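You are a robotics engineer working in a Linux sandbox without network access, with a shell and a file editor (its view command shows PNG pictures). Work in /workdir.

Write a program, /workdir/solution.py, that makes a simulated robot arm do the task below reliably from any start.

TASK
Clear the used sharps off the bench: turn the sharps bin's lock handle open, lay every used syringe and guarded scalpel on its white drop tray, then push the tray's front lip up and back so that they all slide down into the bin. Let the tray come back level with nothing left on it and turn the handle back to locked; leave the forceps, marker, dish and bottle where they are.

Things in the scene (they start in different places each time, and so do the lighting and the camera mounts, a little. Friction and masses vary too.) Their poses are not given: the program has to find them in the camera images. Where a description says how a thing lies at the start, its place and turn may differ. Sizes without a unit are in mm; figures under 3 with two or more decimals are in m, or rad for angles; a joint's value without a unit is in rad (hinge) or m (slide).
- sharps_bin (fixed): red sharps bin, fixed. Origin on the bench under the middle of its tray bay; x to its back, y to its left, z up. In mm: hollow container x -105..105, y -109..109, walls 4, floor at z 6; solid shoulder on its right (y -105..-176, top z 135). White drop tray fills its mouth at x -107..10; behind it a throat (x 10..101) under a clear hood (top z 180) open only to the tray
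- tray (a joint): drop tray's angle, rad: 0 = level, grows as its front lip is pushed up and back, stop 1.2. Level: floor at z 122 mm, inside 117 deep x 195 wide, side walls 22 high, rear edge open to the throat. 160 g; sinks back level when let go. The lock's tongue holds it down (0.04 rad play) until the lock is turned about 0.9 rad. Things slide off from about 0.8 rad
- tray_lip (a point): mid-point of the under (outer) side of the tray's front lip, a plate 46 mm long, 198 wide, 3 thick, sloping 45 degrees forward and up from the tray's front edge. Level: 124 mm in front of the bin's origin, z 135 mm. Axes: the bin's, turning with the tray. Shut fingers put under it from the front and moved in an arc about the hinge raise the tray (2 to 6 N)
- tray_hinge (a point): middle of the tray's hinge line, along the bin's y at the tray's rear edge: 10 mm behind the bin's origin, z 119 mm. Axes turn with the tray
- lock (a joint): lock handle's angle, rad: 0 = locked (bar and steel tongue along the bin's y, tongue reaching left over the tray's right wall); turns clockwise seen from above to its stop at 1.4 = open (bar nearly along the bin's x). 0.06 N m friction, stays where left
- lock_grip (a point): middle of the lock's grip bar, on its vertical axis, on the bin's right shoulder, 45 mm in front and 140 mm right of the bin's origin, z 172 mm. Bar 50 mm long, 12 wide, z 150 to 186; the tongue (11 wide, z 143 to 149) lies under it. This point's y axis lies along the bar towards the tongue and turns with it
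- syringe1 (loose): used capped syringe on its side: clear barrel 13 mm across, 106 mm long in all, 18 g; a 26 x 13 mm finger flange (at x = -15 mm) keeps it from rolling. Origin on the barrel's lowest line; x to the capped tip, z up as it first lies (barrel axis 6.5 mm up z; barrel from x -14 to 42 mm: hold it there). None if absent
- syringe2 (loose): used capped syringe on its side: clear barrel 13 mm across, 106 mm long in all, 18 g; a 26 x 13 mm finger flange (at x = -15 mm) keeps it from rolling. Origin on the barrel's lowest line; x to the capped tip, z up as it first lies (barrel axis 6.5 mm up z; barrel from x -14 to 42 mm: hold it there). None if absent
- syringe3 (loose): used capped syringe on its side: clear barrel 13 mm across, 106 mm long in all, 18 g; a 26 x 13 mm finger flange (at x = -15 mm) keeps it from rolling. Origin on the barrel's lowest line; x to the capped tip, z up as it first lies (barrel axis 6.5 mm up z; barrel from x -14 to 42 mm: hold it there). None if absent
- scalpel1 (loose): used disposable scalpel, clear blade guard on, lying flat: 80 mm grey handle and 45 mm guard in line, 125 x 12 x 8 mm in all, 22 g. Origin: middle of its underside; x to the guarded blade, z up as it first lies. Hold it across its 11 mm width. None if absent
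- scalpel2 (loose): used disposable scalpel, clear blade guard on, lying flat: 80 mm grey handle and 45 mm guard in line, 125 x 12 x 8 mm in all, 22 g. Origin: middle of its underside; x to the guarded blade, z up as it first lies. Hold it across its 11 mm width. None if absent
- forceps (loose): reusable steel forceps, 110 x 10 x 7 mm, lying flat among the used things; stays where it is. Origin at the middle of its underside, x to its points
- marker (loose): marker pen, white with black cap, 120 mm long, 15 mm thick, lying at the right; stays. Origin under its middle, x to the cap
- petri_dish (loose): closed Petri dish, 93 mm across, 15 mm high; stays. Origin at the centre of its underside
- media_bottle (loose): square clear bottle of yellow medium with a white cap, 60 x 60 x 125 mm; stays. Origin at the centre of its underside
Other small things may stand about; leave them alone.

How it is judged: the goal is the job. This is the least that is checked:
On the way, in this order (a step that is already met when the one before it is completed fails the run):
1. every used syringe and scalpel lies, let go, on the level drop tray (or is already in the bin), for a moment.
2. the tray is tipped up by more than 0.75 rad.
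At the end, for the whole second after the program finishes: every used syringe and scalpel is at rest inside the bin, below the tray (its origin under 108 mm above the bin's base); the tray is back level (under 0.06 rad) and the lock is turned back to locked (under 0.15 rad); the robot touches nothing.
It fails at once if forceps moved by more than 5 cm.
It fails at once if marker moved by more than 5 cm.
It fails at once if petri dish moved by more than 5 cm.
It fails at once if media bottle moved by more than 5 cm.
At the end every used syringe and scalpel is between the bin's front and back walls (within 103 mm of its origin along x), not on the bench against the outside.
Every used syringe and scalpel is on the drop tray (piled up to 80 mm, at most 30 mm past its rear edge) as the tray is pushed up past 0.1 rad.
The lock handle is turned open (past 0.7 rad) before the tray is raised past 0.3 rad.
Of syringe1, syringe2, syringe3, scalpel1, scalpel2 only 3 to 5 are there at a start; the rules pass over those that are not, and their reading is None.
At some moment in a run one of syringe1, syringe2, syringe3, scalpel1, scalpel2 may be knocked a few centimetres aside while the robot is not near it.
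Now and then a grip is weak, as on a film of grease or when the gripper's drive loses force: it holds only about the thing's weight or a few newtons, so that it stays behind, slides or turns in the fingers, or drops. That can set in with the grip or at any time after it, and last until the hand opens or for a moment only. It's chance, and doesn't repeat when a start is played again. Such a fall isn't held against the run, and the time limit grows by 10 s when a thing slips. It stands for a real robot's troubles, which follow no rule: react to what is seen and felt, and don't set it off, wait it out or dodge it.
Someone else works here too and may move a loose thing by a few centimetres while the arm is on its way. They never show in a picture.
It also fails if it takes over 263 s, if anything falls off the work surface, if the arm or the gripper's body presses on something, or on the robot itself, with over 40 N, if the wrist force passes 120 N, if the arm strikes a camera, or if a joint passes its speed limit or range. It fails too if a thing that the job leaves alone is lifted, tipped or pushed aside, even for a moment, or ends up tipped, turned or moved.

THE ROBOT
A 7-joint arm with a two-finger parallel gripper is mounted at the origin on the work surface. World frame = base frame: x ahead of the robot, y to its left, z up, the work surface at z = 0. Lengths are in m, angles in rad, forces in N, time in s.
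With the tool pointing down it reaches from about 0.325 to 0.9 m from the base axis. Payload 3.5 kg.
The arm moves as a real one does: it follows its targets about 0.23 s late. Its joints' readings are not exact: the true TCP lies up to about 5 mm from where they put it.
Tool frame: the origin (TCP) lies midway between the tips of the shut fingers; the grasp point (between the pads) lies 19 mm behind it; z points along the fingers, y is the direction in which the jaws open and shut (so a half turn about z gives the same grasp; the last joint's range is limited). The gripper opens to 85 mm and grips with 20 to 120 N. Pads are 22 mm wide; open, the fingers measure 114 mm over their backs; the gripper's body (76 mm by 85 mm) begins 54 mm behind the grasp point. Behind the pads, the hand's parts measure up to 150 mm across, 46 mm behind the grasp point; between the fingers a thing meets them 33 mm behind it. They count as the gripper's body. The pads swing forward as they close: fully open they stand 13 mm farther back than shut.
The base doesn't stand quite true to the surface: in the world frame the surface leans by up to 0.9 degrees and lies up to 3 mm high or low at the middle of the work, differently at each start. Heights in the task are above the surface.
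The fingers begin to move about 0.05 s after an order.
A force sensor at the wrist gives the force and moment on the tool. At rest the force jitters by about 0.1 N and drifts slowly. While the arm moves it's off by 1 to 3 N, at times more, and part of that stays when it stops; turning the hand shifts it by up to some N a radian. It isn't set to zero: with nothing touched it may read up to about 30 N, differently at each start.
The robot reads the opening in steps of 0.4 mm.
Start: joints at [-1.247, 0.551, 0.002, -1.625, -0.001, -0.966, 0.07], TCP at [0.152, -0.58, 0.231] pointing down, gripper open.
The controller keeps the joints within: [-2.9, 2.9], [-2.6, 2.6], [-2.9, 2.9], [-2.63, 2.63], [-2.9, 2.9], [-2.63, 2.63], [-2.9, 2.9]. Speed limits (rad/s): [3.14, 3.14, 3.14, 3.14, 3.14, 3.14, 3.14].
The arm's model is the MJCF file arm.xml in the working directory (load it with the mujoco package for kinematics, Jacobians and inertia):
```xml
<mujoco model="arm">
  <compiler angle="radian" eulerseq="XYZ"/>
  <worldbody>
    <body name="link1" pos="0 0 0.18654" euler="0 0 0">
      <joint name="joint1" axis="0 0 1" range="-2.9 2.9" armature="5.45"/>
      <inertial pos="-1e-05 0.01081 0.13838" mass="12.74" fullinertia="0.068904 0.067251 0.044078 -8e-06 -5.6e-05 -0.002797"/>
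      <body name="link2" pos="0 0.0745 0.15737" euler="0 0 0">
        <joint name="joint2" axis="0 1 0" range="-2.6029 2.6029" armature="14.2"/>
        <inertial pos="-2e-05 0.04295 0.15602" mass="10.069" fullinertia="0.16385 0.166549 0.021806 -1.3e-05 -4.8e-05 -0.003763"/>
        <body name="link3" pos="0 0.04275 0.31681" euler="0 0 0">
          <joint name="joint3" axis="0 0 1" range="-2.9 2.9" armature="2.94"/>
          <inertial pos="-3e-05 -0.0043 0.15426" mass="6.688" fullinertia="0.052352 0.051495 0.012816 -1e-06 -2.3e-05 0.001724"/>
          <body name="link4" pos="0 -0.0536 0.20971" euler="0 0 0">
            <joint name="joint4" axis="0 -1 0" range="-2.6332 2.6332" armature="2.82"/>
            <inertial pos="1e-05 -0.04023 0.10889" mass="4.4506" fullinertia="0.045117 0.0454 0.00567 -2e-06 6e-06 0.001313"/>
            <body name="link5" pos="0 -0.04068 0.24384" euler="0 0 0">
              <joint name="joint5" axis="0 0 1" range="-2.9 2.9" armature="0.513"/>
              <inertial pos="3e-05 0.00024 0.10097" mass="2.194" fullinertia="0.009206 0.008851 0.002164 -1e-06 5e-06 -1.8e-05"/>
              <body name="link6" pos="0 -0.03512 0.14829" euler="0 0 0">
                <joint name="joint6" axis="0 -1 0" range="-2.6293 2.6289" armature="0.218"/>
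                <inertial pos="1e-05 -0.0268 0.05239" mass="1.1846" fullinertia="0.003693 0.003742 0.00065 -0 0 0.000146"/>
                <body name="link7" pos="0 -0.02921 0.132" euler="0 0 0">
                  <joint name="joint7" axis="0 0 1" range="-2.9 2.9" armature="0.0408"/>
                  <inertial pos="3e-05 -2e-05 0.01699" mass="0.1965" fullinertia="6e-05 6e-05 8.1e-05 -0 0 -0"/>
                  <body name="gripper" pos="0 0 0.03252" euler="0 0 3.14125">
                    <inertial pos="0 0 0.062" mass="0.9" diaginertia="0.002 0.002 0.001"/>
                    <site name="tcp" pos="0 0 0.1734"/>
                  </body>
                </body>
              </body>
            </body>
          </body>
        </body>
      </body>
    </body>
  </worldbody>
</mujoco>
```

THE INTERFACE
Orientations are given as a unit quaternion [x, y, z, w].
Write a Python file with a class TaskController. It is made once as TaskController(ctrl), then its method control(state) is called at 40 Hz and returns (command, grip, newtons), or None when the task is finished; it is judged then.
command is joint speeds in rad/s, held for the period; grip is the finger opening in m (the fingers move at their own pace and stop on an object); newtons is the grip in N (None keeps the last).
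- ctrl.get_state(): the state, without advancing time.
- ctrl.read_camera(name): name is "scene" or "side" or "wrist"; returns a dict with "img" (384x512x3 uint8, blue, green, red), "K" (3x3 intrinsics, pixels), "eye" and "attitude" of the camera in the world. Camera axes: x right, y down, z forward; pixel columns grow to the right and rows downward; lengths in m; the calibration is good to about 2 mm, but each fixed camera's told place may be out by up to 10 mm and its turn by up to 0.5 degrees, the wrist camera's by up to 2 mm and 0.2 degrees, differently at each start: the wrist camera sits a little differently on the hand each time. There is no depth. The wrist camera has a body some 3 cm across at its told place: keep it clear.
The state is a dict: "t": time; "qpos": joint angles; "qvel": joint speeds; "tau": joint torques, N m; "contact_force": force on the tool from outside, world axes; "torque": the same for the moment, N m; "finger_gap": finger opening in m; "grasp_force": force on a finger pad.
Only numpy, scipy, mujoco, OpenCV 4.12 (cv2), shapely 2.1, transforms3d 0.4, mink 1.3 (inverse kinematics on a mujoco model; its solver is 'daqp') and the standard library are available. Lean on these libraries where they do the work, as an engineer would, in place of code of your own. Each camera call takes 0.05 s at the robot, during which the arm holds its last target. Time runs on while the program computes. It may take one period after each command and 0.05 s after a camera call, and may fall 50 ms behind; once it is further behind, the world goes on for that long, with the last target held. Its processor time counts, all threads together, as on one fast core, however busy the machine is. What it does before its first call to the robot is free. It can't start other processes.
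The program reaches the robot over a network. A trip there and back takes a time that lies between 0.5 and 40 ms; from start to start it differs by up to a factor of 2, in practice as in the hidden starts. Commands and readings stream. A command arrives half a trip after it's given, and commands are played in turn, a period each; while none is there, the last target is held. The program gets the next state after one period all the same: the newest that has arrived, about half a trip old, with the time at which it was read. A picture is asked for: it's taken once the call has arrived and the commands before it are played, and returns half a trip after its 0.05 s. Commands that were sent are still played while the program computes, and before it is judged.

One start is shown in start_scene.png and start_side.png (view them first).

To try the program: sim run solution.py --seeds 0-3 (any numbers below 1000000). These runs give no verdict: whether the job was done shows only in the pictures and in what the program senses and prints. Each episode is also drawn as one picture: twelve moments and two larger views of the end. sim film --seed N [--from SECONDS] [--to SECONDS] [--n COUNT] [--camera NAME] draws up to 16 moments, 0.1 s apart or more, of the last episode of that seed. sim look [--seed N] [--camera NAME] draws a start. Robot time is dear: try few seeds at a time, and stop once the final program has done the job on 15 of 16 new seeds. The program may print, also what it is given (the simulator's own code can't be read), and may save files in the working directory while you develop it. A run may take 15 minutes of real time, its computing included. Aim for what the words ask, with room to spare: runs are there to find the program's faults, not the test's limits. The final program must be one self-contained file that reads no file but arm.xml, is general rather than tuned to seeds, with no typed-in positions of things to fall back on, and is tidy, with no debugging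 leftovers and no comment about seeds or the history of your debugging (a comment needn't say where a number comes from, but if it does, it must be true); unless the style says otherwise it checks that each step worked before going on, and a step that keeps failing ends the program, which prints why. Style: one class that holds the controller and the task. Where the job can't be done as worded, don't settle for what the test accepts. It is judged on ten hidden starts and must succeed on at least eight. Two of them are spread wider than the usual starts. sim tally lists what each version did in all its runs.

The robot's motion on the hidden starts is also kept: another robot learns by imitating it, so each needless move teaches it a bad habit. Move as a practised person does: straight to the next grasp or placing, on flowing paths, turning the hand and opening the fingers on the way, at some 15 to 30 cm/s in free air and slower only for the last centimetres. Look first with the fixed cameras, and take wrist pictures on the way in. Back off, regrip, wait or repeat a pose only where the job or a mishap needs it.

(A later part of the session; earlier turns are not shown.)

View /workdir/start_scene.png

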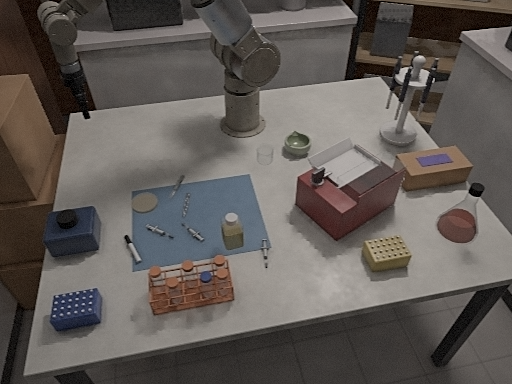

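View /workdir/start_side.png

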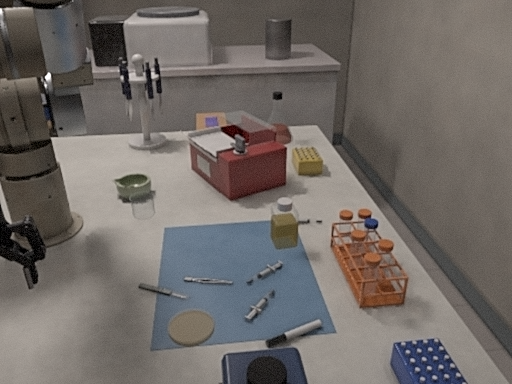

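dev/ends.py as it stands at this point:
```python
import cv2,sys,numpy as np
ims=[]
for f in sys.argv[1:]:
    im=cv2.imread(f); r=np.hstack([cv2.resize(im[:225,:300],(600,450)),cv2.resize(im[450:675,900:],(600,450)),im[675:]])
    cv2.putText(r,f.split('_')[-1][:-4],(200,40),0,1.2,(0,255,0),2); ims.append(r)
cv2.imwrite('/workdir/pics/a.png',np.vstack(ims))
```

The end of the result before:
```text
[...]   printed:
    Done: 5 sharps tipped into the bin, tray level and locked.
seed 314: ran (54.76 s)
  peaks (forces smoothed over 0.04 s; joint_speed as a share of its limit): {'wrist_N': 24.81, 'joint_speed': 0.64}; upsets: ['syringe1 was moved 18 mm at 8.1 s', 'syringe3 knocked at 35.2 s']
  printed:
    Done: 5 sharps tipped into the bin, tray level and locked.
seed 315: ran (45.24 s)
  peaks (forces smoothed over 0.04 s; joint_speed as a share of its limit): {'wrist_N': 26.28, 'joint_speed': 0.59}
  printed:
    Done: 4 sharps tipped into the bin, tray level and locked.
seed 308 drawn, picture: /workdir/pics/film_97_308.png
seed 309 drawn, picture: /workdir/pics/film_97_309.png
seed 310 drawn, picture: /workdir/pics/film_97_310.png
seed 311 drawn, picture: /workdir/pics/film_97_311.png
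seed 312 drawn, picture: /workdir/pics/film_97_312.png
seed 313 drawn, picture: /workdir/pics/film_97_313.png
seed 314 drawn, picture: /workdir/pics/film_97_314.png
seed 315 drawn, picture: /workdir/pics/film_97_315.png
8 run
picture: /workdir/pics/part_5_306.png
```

```bash
cd /workdir; python dev/ends.py pics/film_97_30[89].png pics/film_97_31[01].png; cp pics/a.png pics/b.png; python dev/ends.py pics/film_97_31[2-5].png; sim film --seed 305 --from 47.3 --to 49.1 --n 4 --camera wrist; sim film --seed 312 --from 39.7 --to 41.5 --n 4 --camera wrist; sim film --seed 314 --from 43.5 --to 45.3 --n 4 --camera wrist; sim film --seed 306 --from 41.2 --to 43 --n 4 --camera wrist; python - <<'E'
import cv2,glob,numpy as np,os
fs=sorted(glob.glob('pics/part_*_3??.png'),key=os.path.getmtime)[-4:]; print(fs)
cv2.imwrite('pics/c.png',np.vstack([cv2.imread(f) for f in fs]))
E
sim tally | tail -8; md5sum solution.py
```

View /workdir/pics/b.png

View /workdir/pics/a.png

View /workdir/pics/c.png

View /workdir/pics/part_5_306.png

```text
picture: /workdir/pics/part_6_305.png
picture: /workdir/pics/part_7_312.png
picture: /workdir/pics/part_8_314.png
picture: /workdir/pics/part_9_306.png
['pics/part_6_305.png', 'pics/part_7_312.png', 'pics/part_8_314.png', 'pics/part_9_306.png']
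version 11, dev/t.py: 1 runs, on seeds 24; peak wrist force 29 N, highest fall 50 mm, largest shift of a thing to be left alone 0 mm
version 12, dev/t.py: 1 runs, on seeds 25; peak wrist force 21 N, highest fall 35 mm, largest shift of a thing to be left alone 0 mm
version 13, solution.py: 8 runs, on seeds 200-207; peak wrist force 46 N, highest fall 54 mm, largest shift of a thing to be left alone 0 mm
version 14, dev/t.py: 2 runs, on seeds 201-202; peak wrist force 36 N, highest fall 49 mm, largest shift of a thing to be left alone 0 mm
version 15, dev/t.py: 2 runs, on seeds 201-202; peak wrist force 12 N, highest fall 0 mm, largest shift of a thing to be left alone 0 mm
version 16, dev/t.py: 2 runs, on seeds 201-202; peak wrist force 38 N, highest fall 46 mm, largest shift of a thing to be left alone 0 mm
version 17, dev/t.py: 2 runs, on seeds 201-202; peak wrist force 27 N, highest fall 48 mm, largest shift of a thing to be left alone 0 mm
version 18, solution.py as it stands: 16 runs, on seeds 300-315; peak wrist force 34 N, highest fall 68 mm, largest shift of a thing to be left alone 0 mm
81126538ee128f32fc29990823317ea6  solution.py
```

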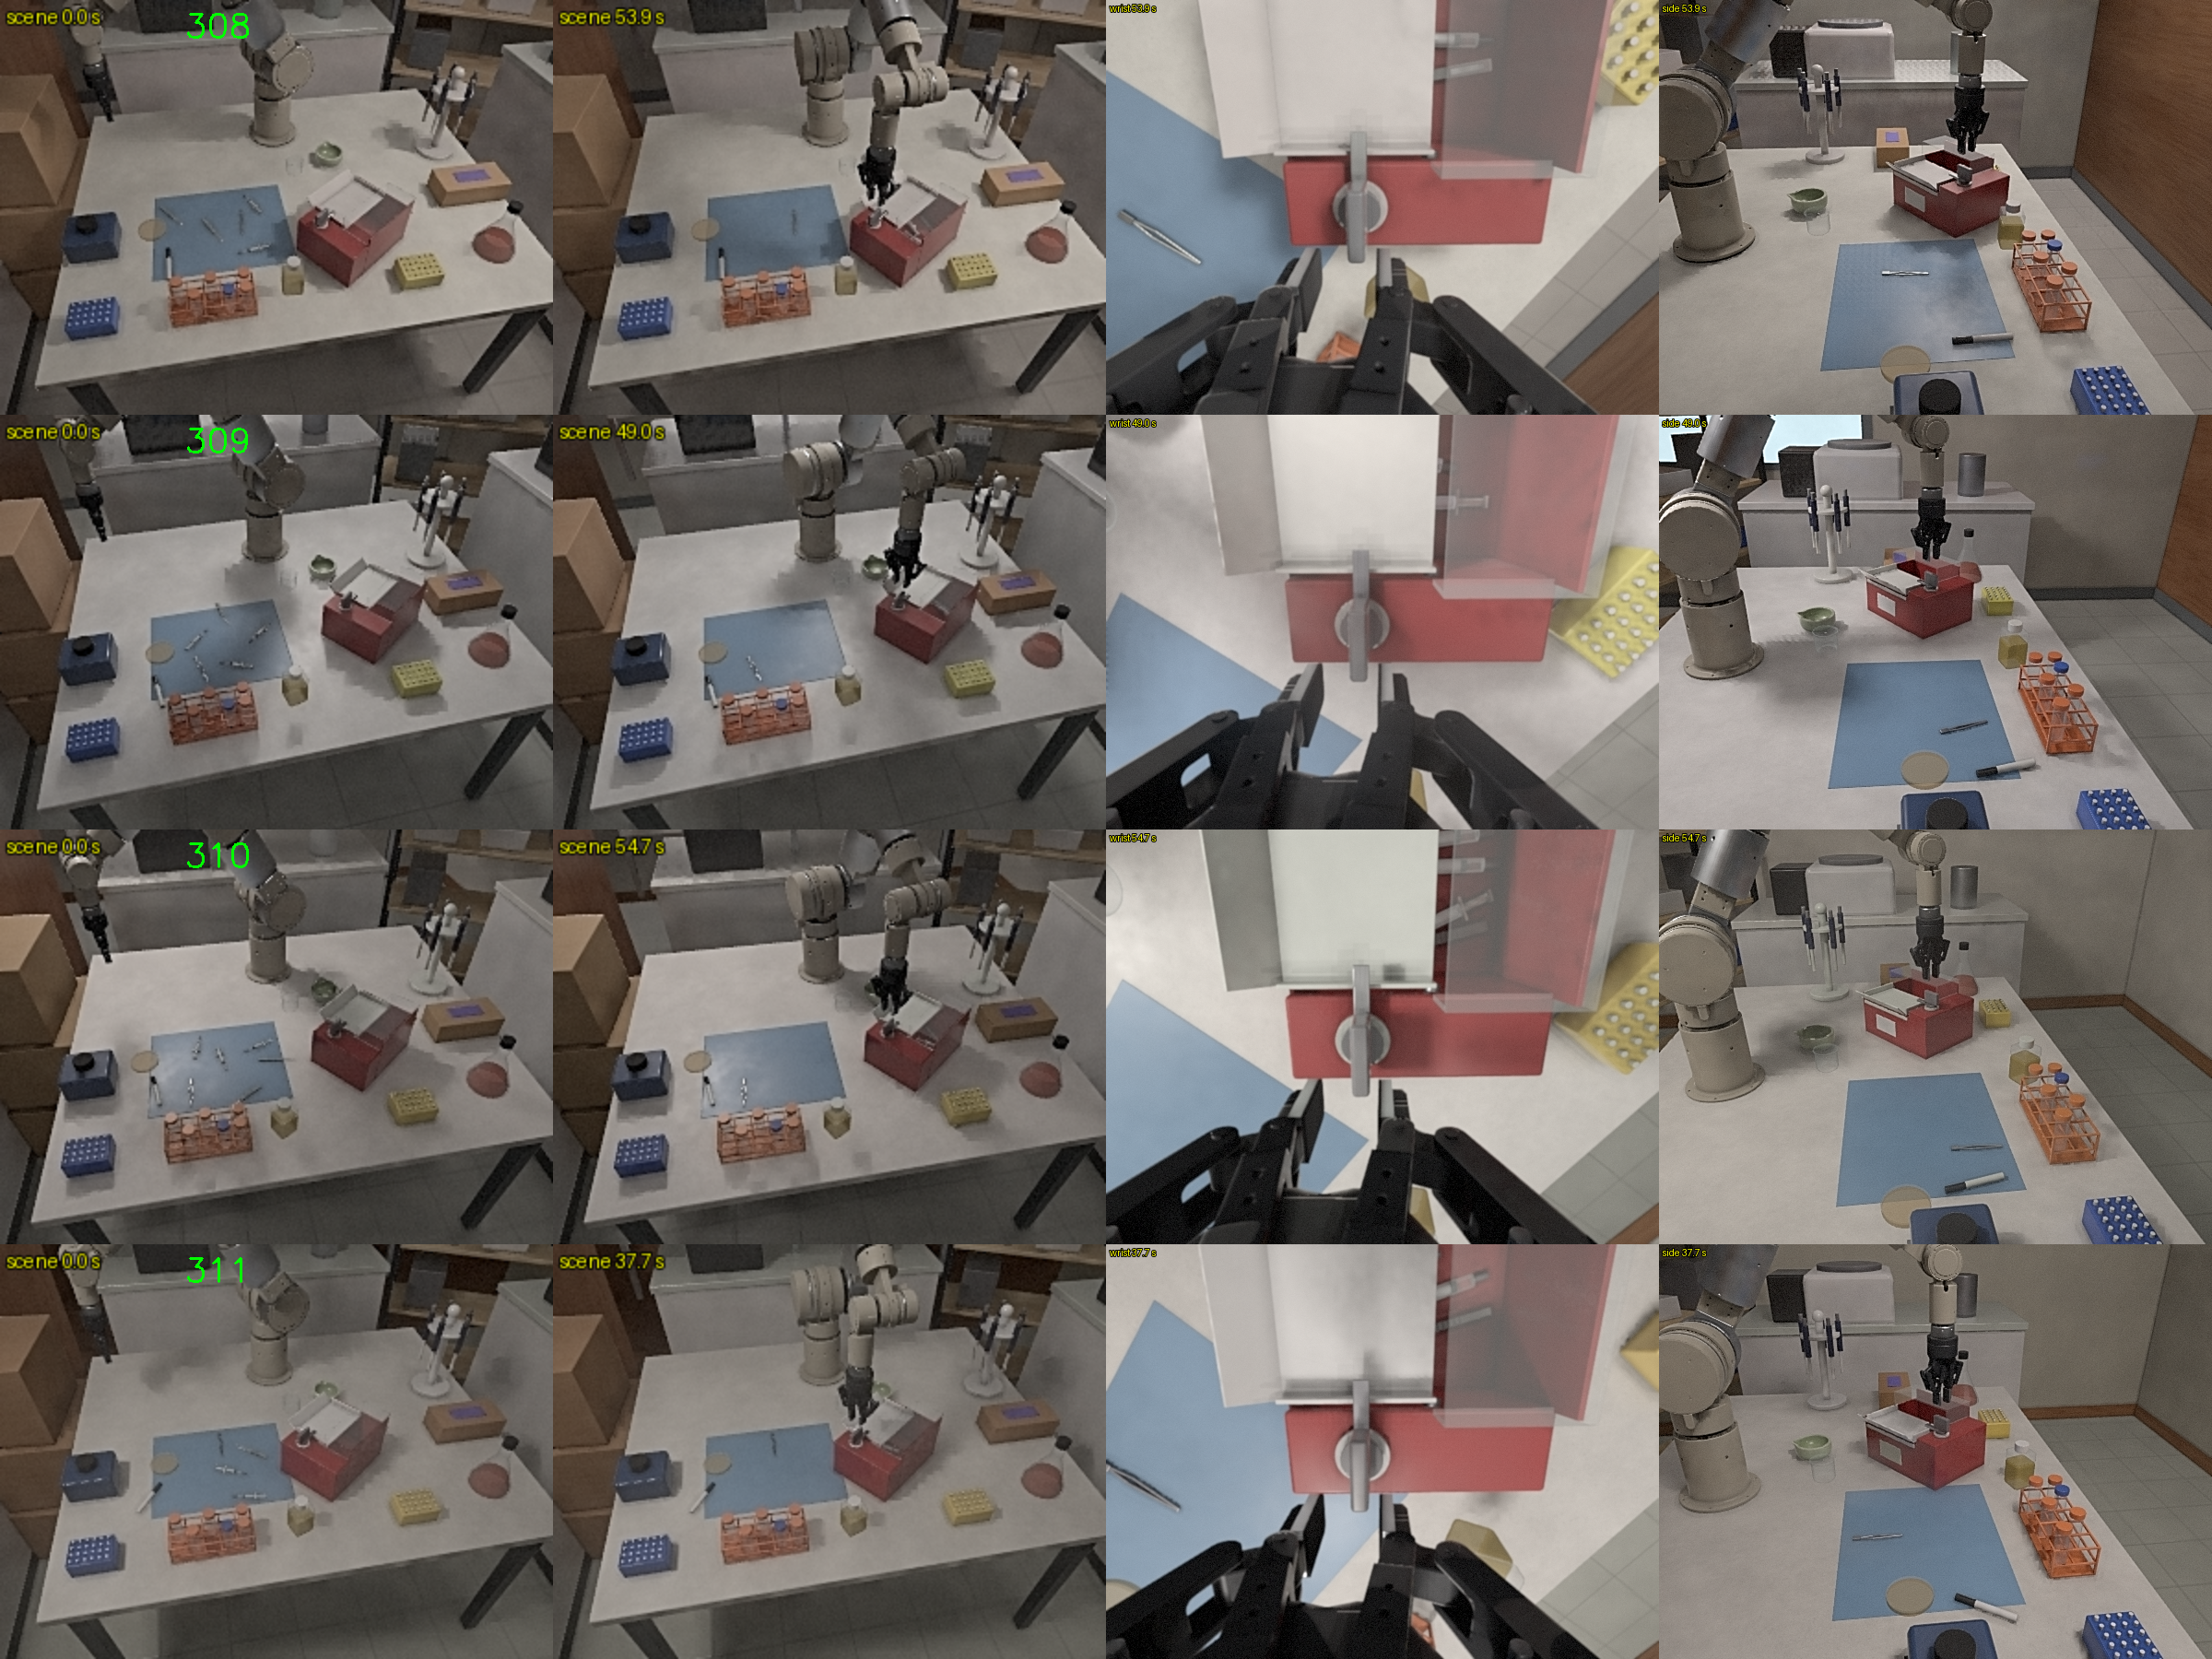

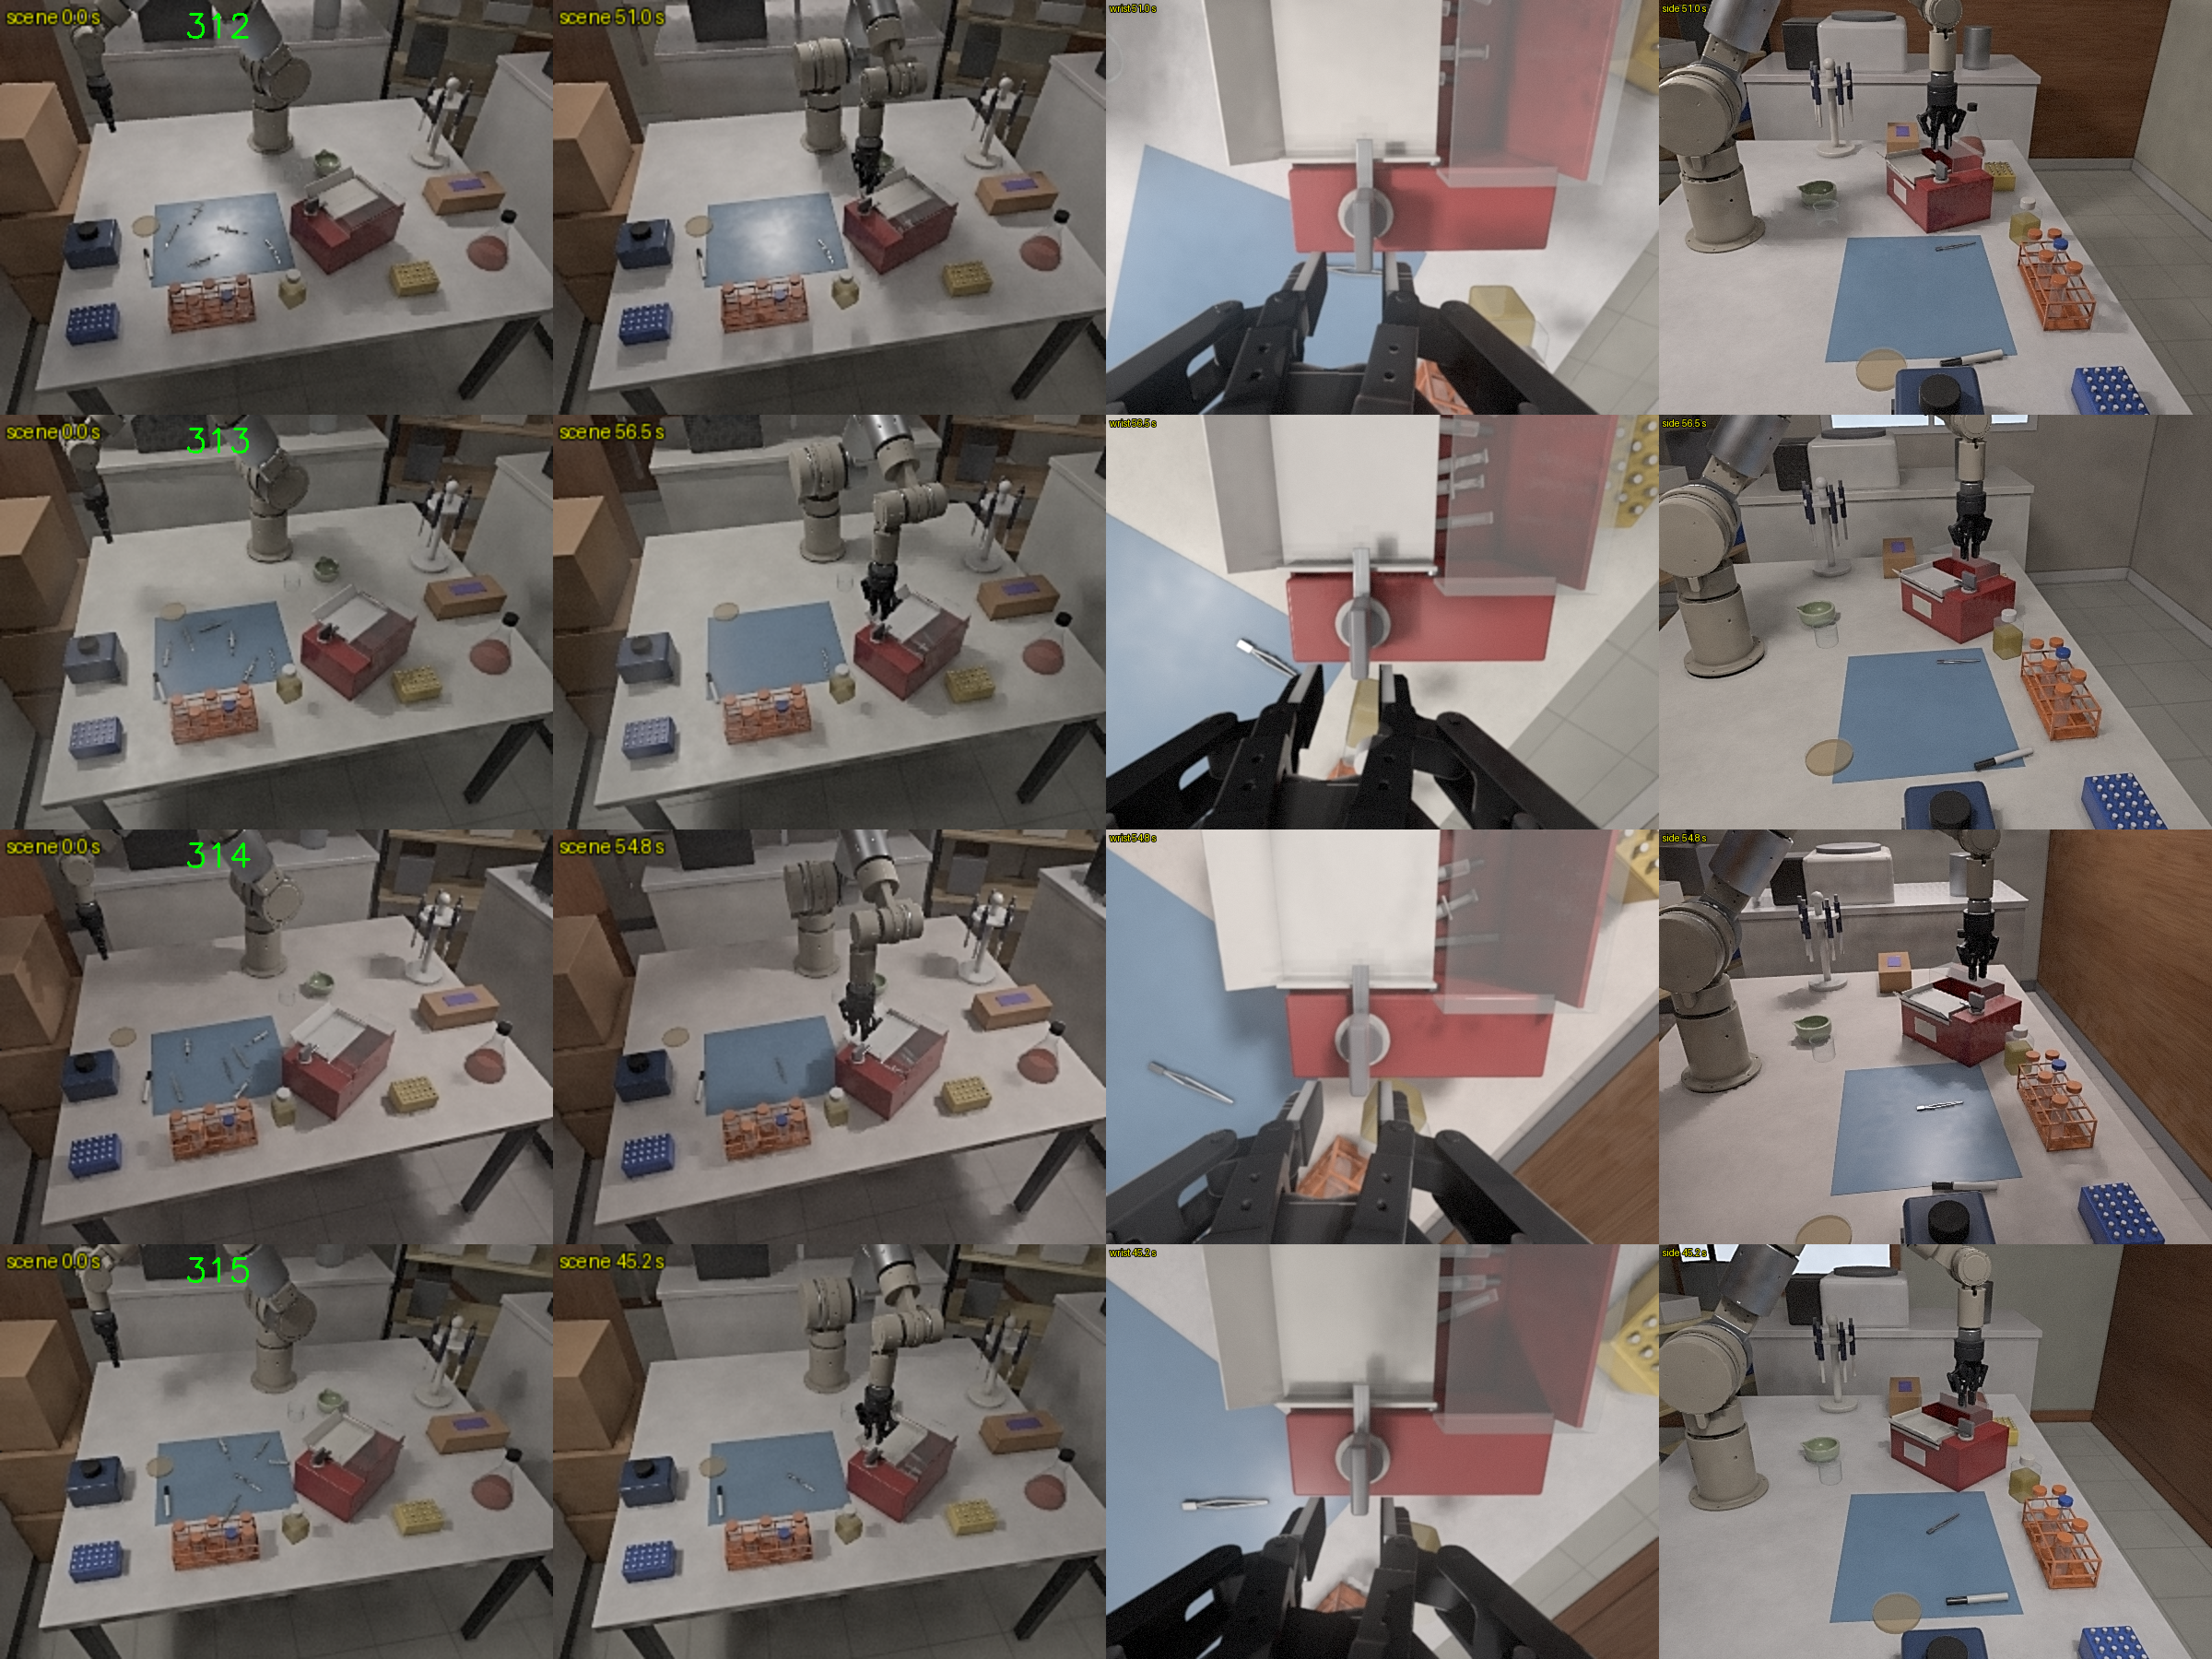

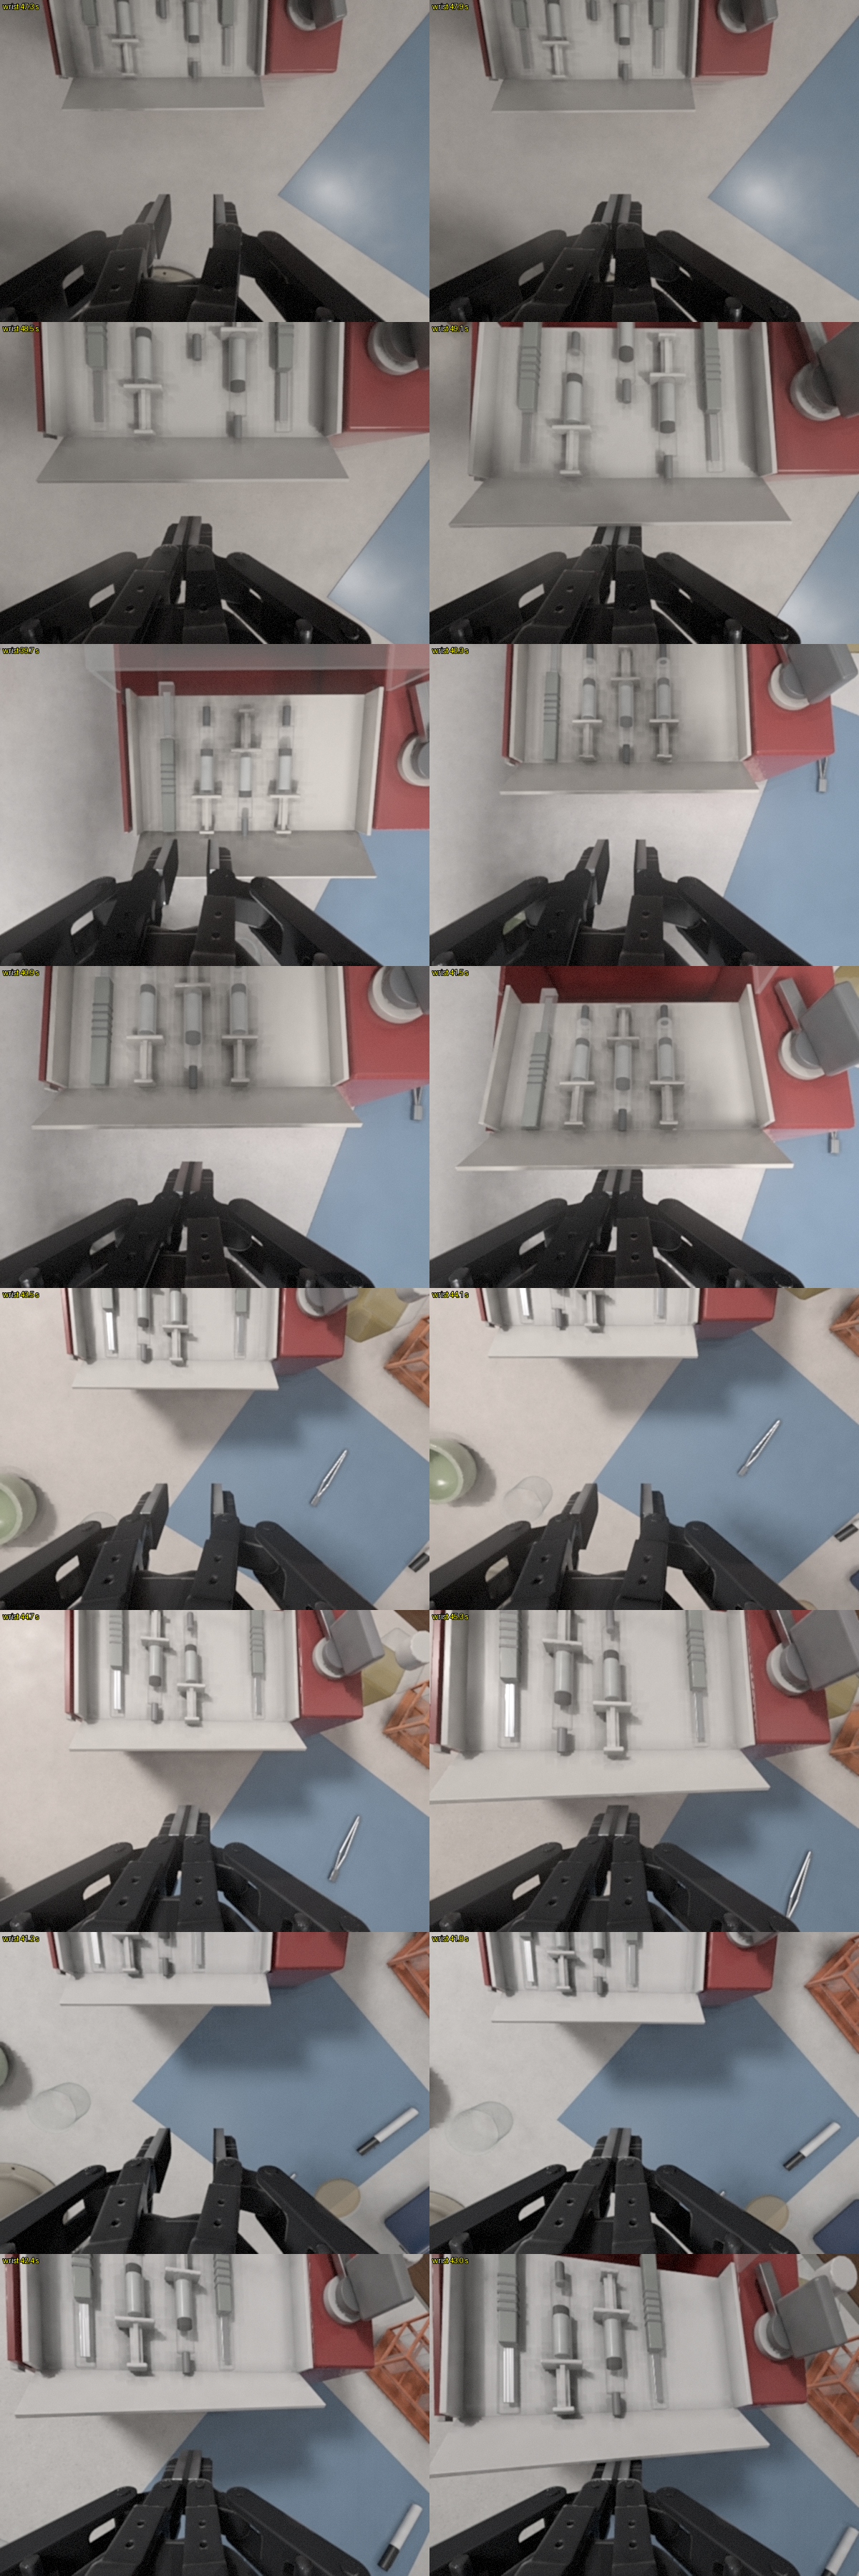

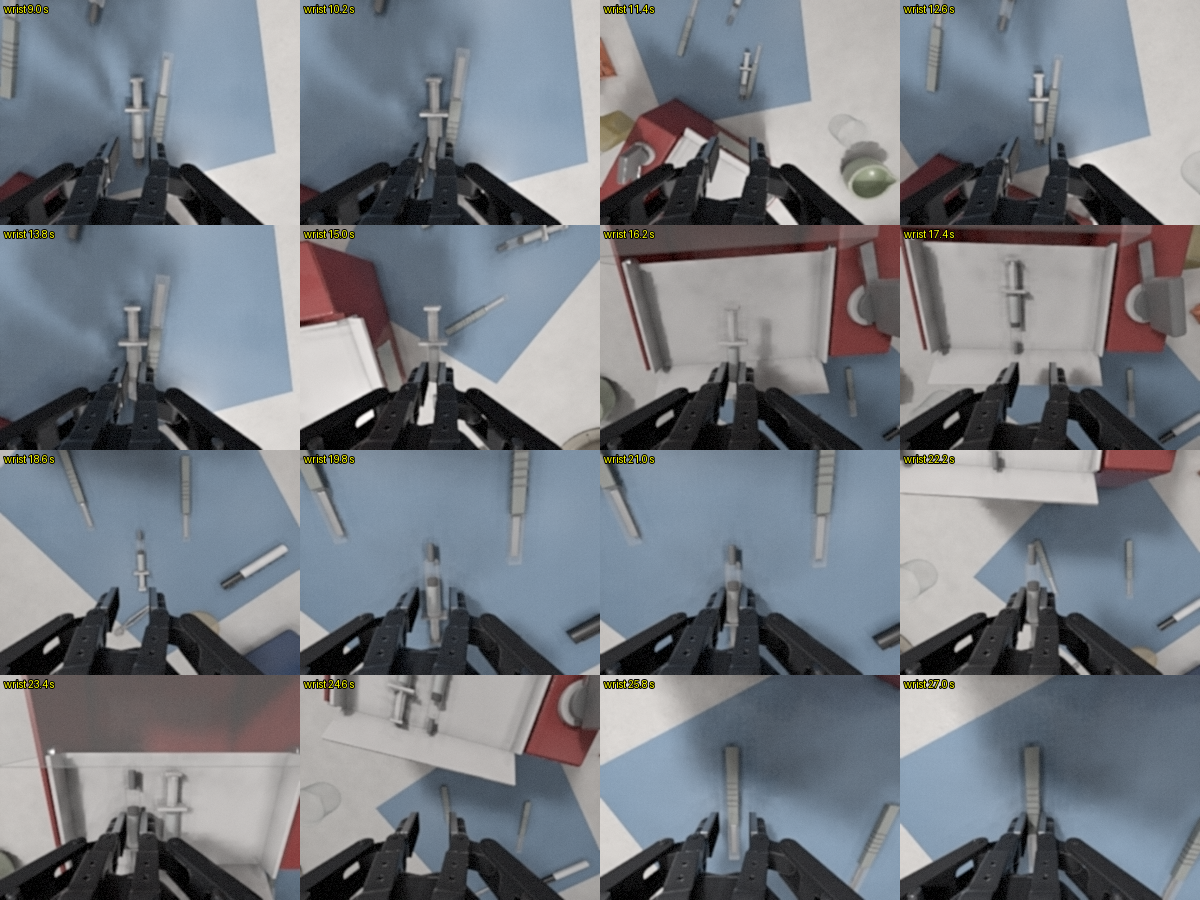

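```bash
cd /workdir; sim film --seed 314 --from 30 --to 43 --n 16 --camera wrist; grep -n -i "seed\|debug\|open(\|pickle\|todo" solution.py; md5sum solution.py
```

View /workdir/pics/part_10_314.png

```text
picture: /workdir/pics/part_10_314.png
81126538ee128f32fc29990823317ea6  solution.py
```

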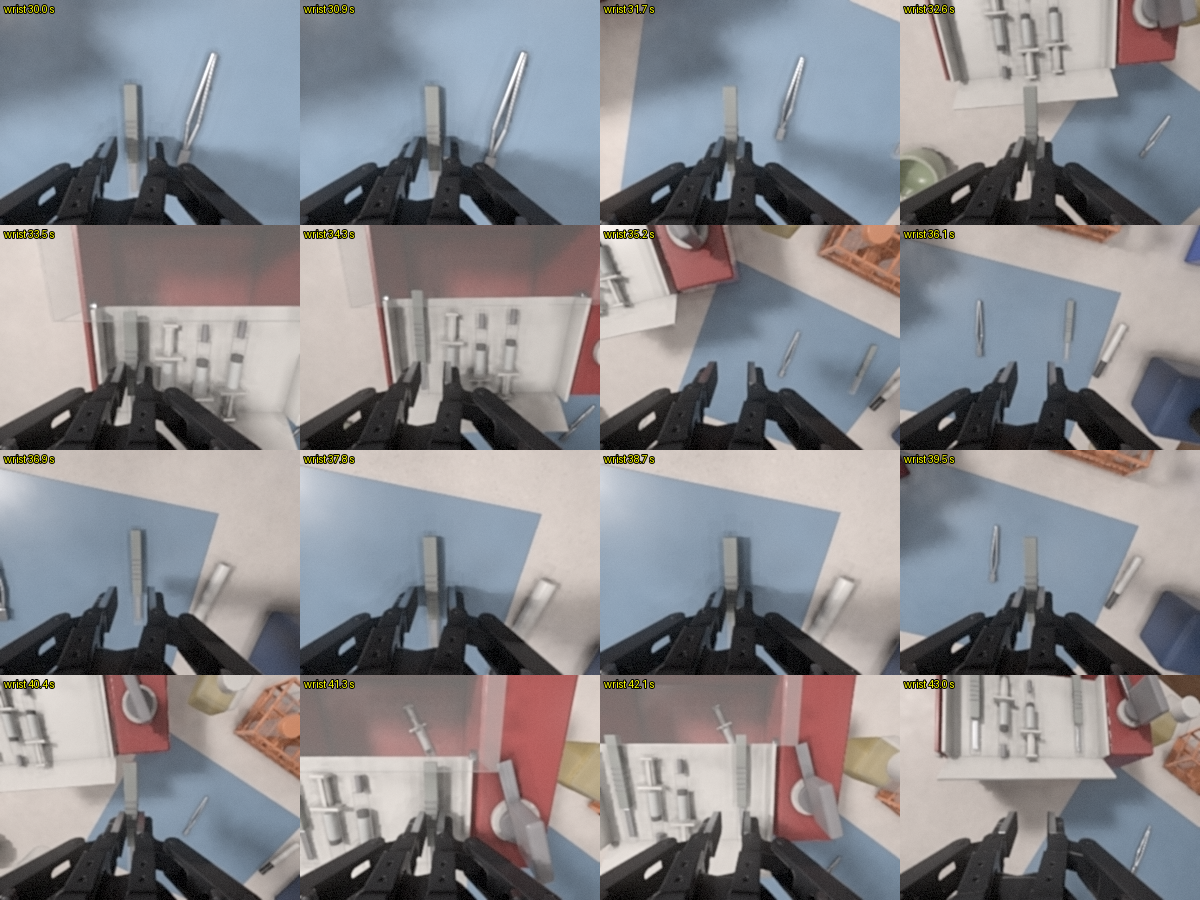

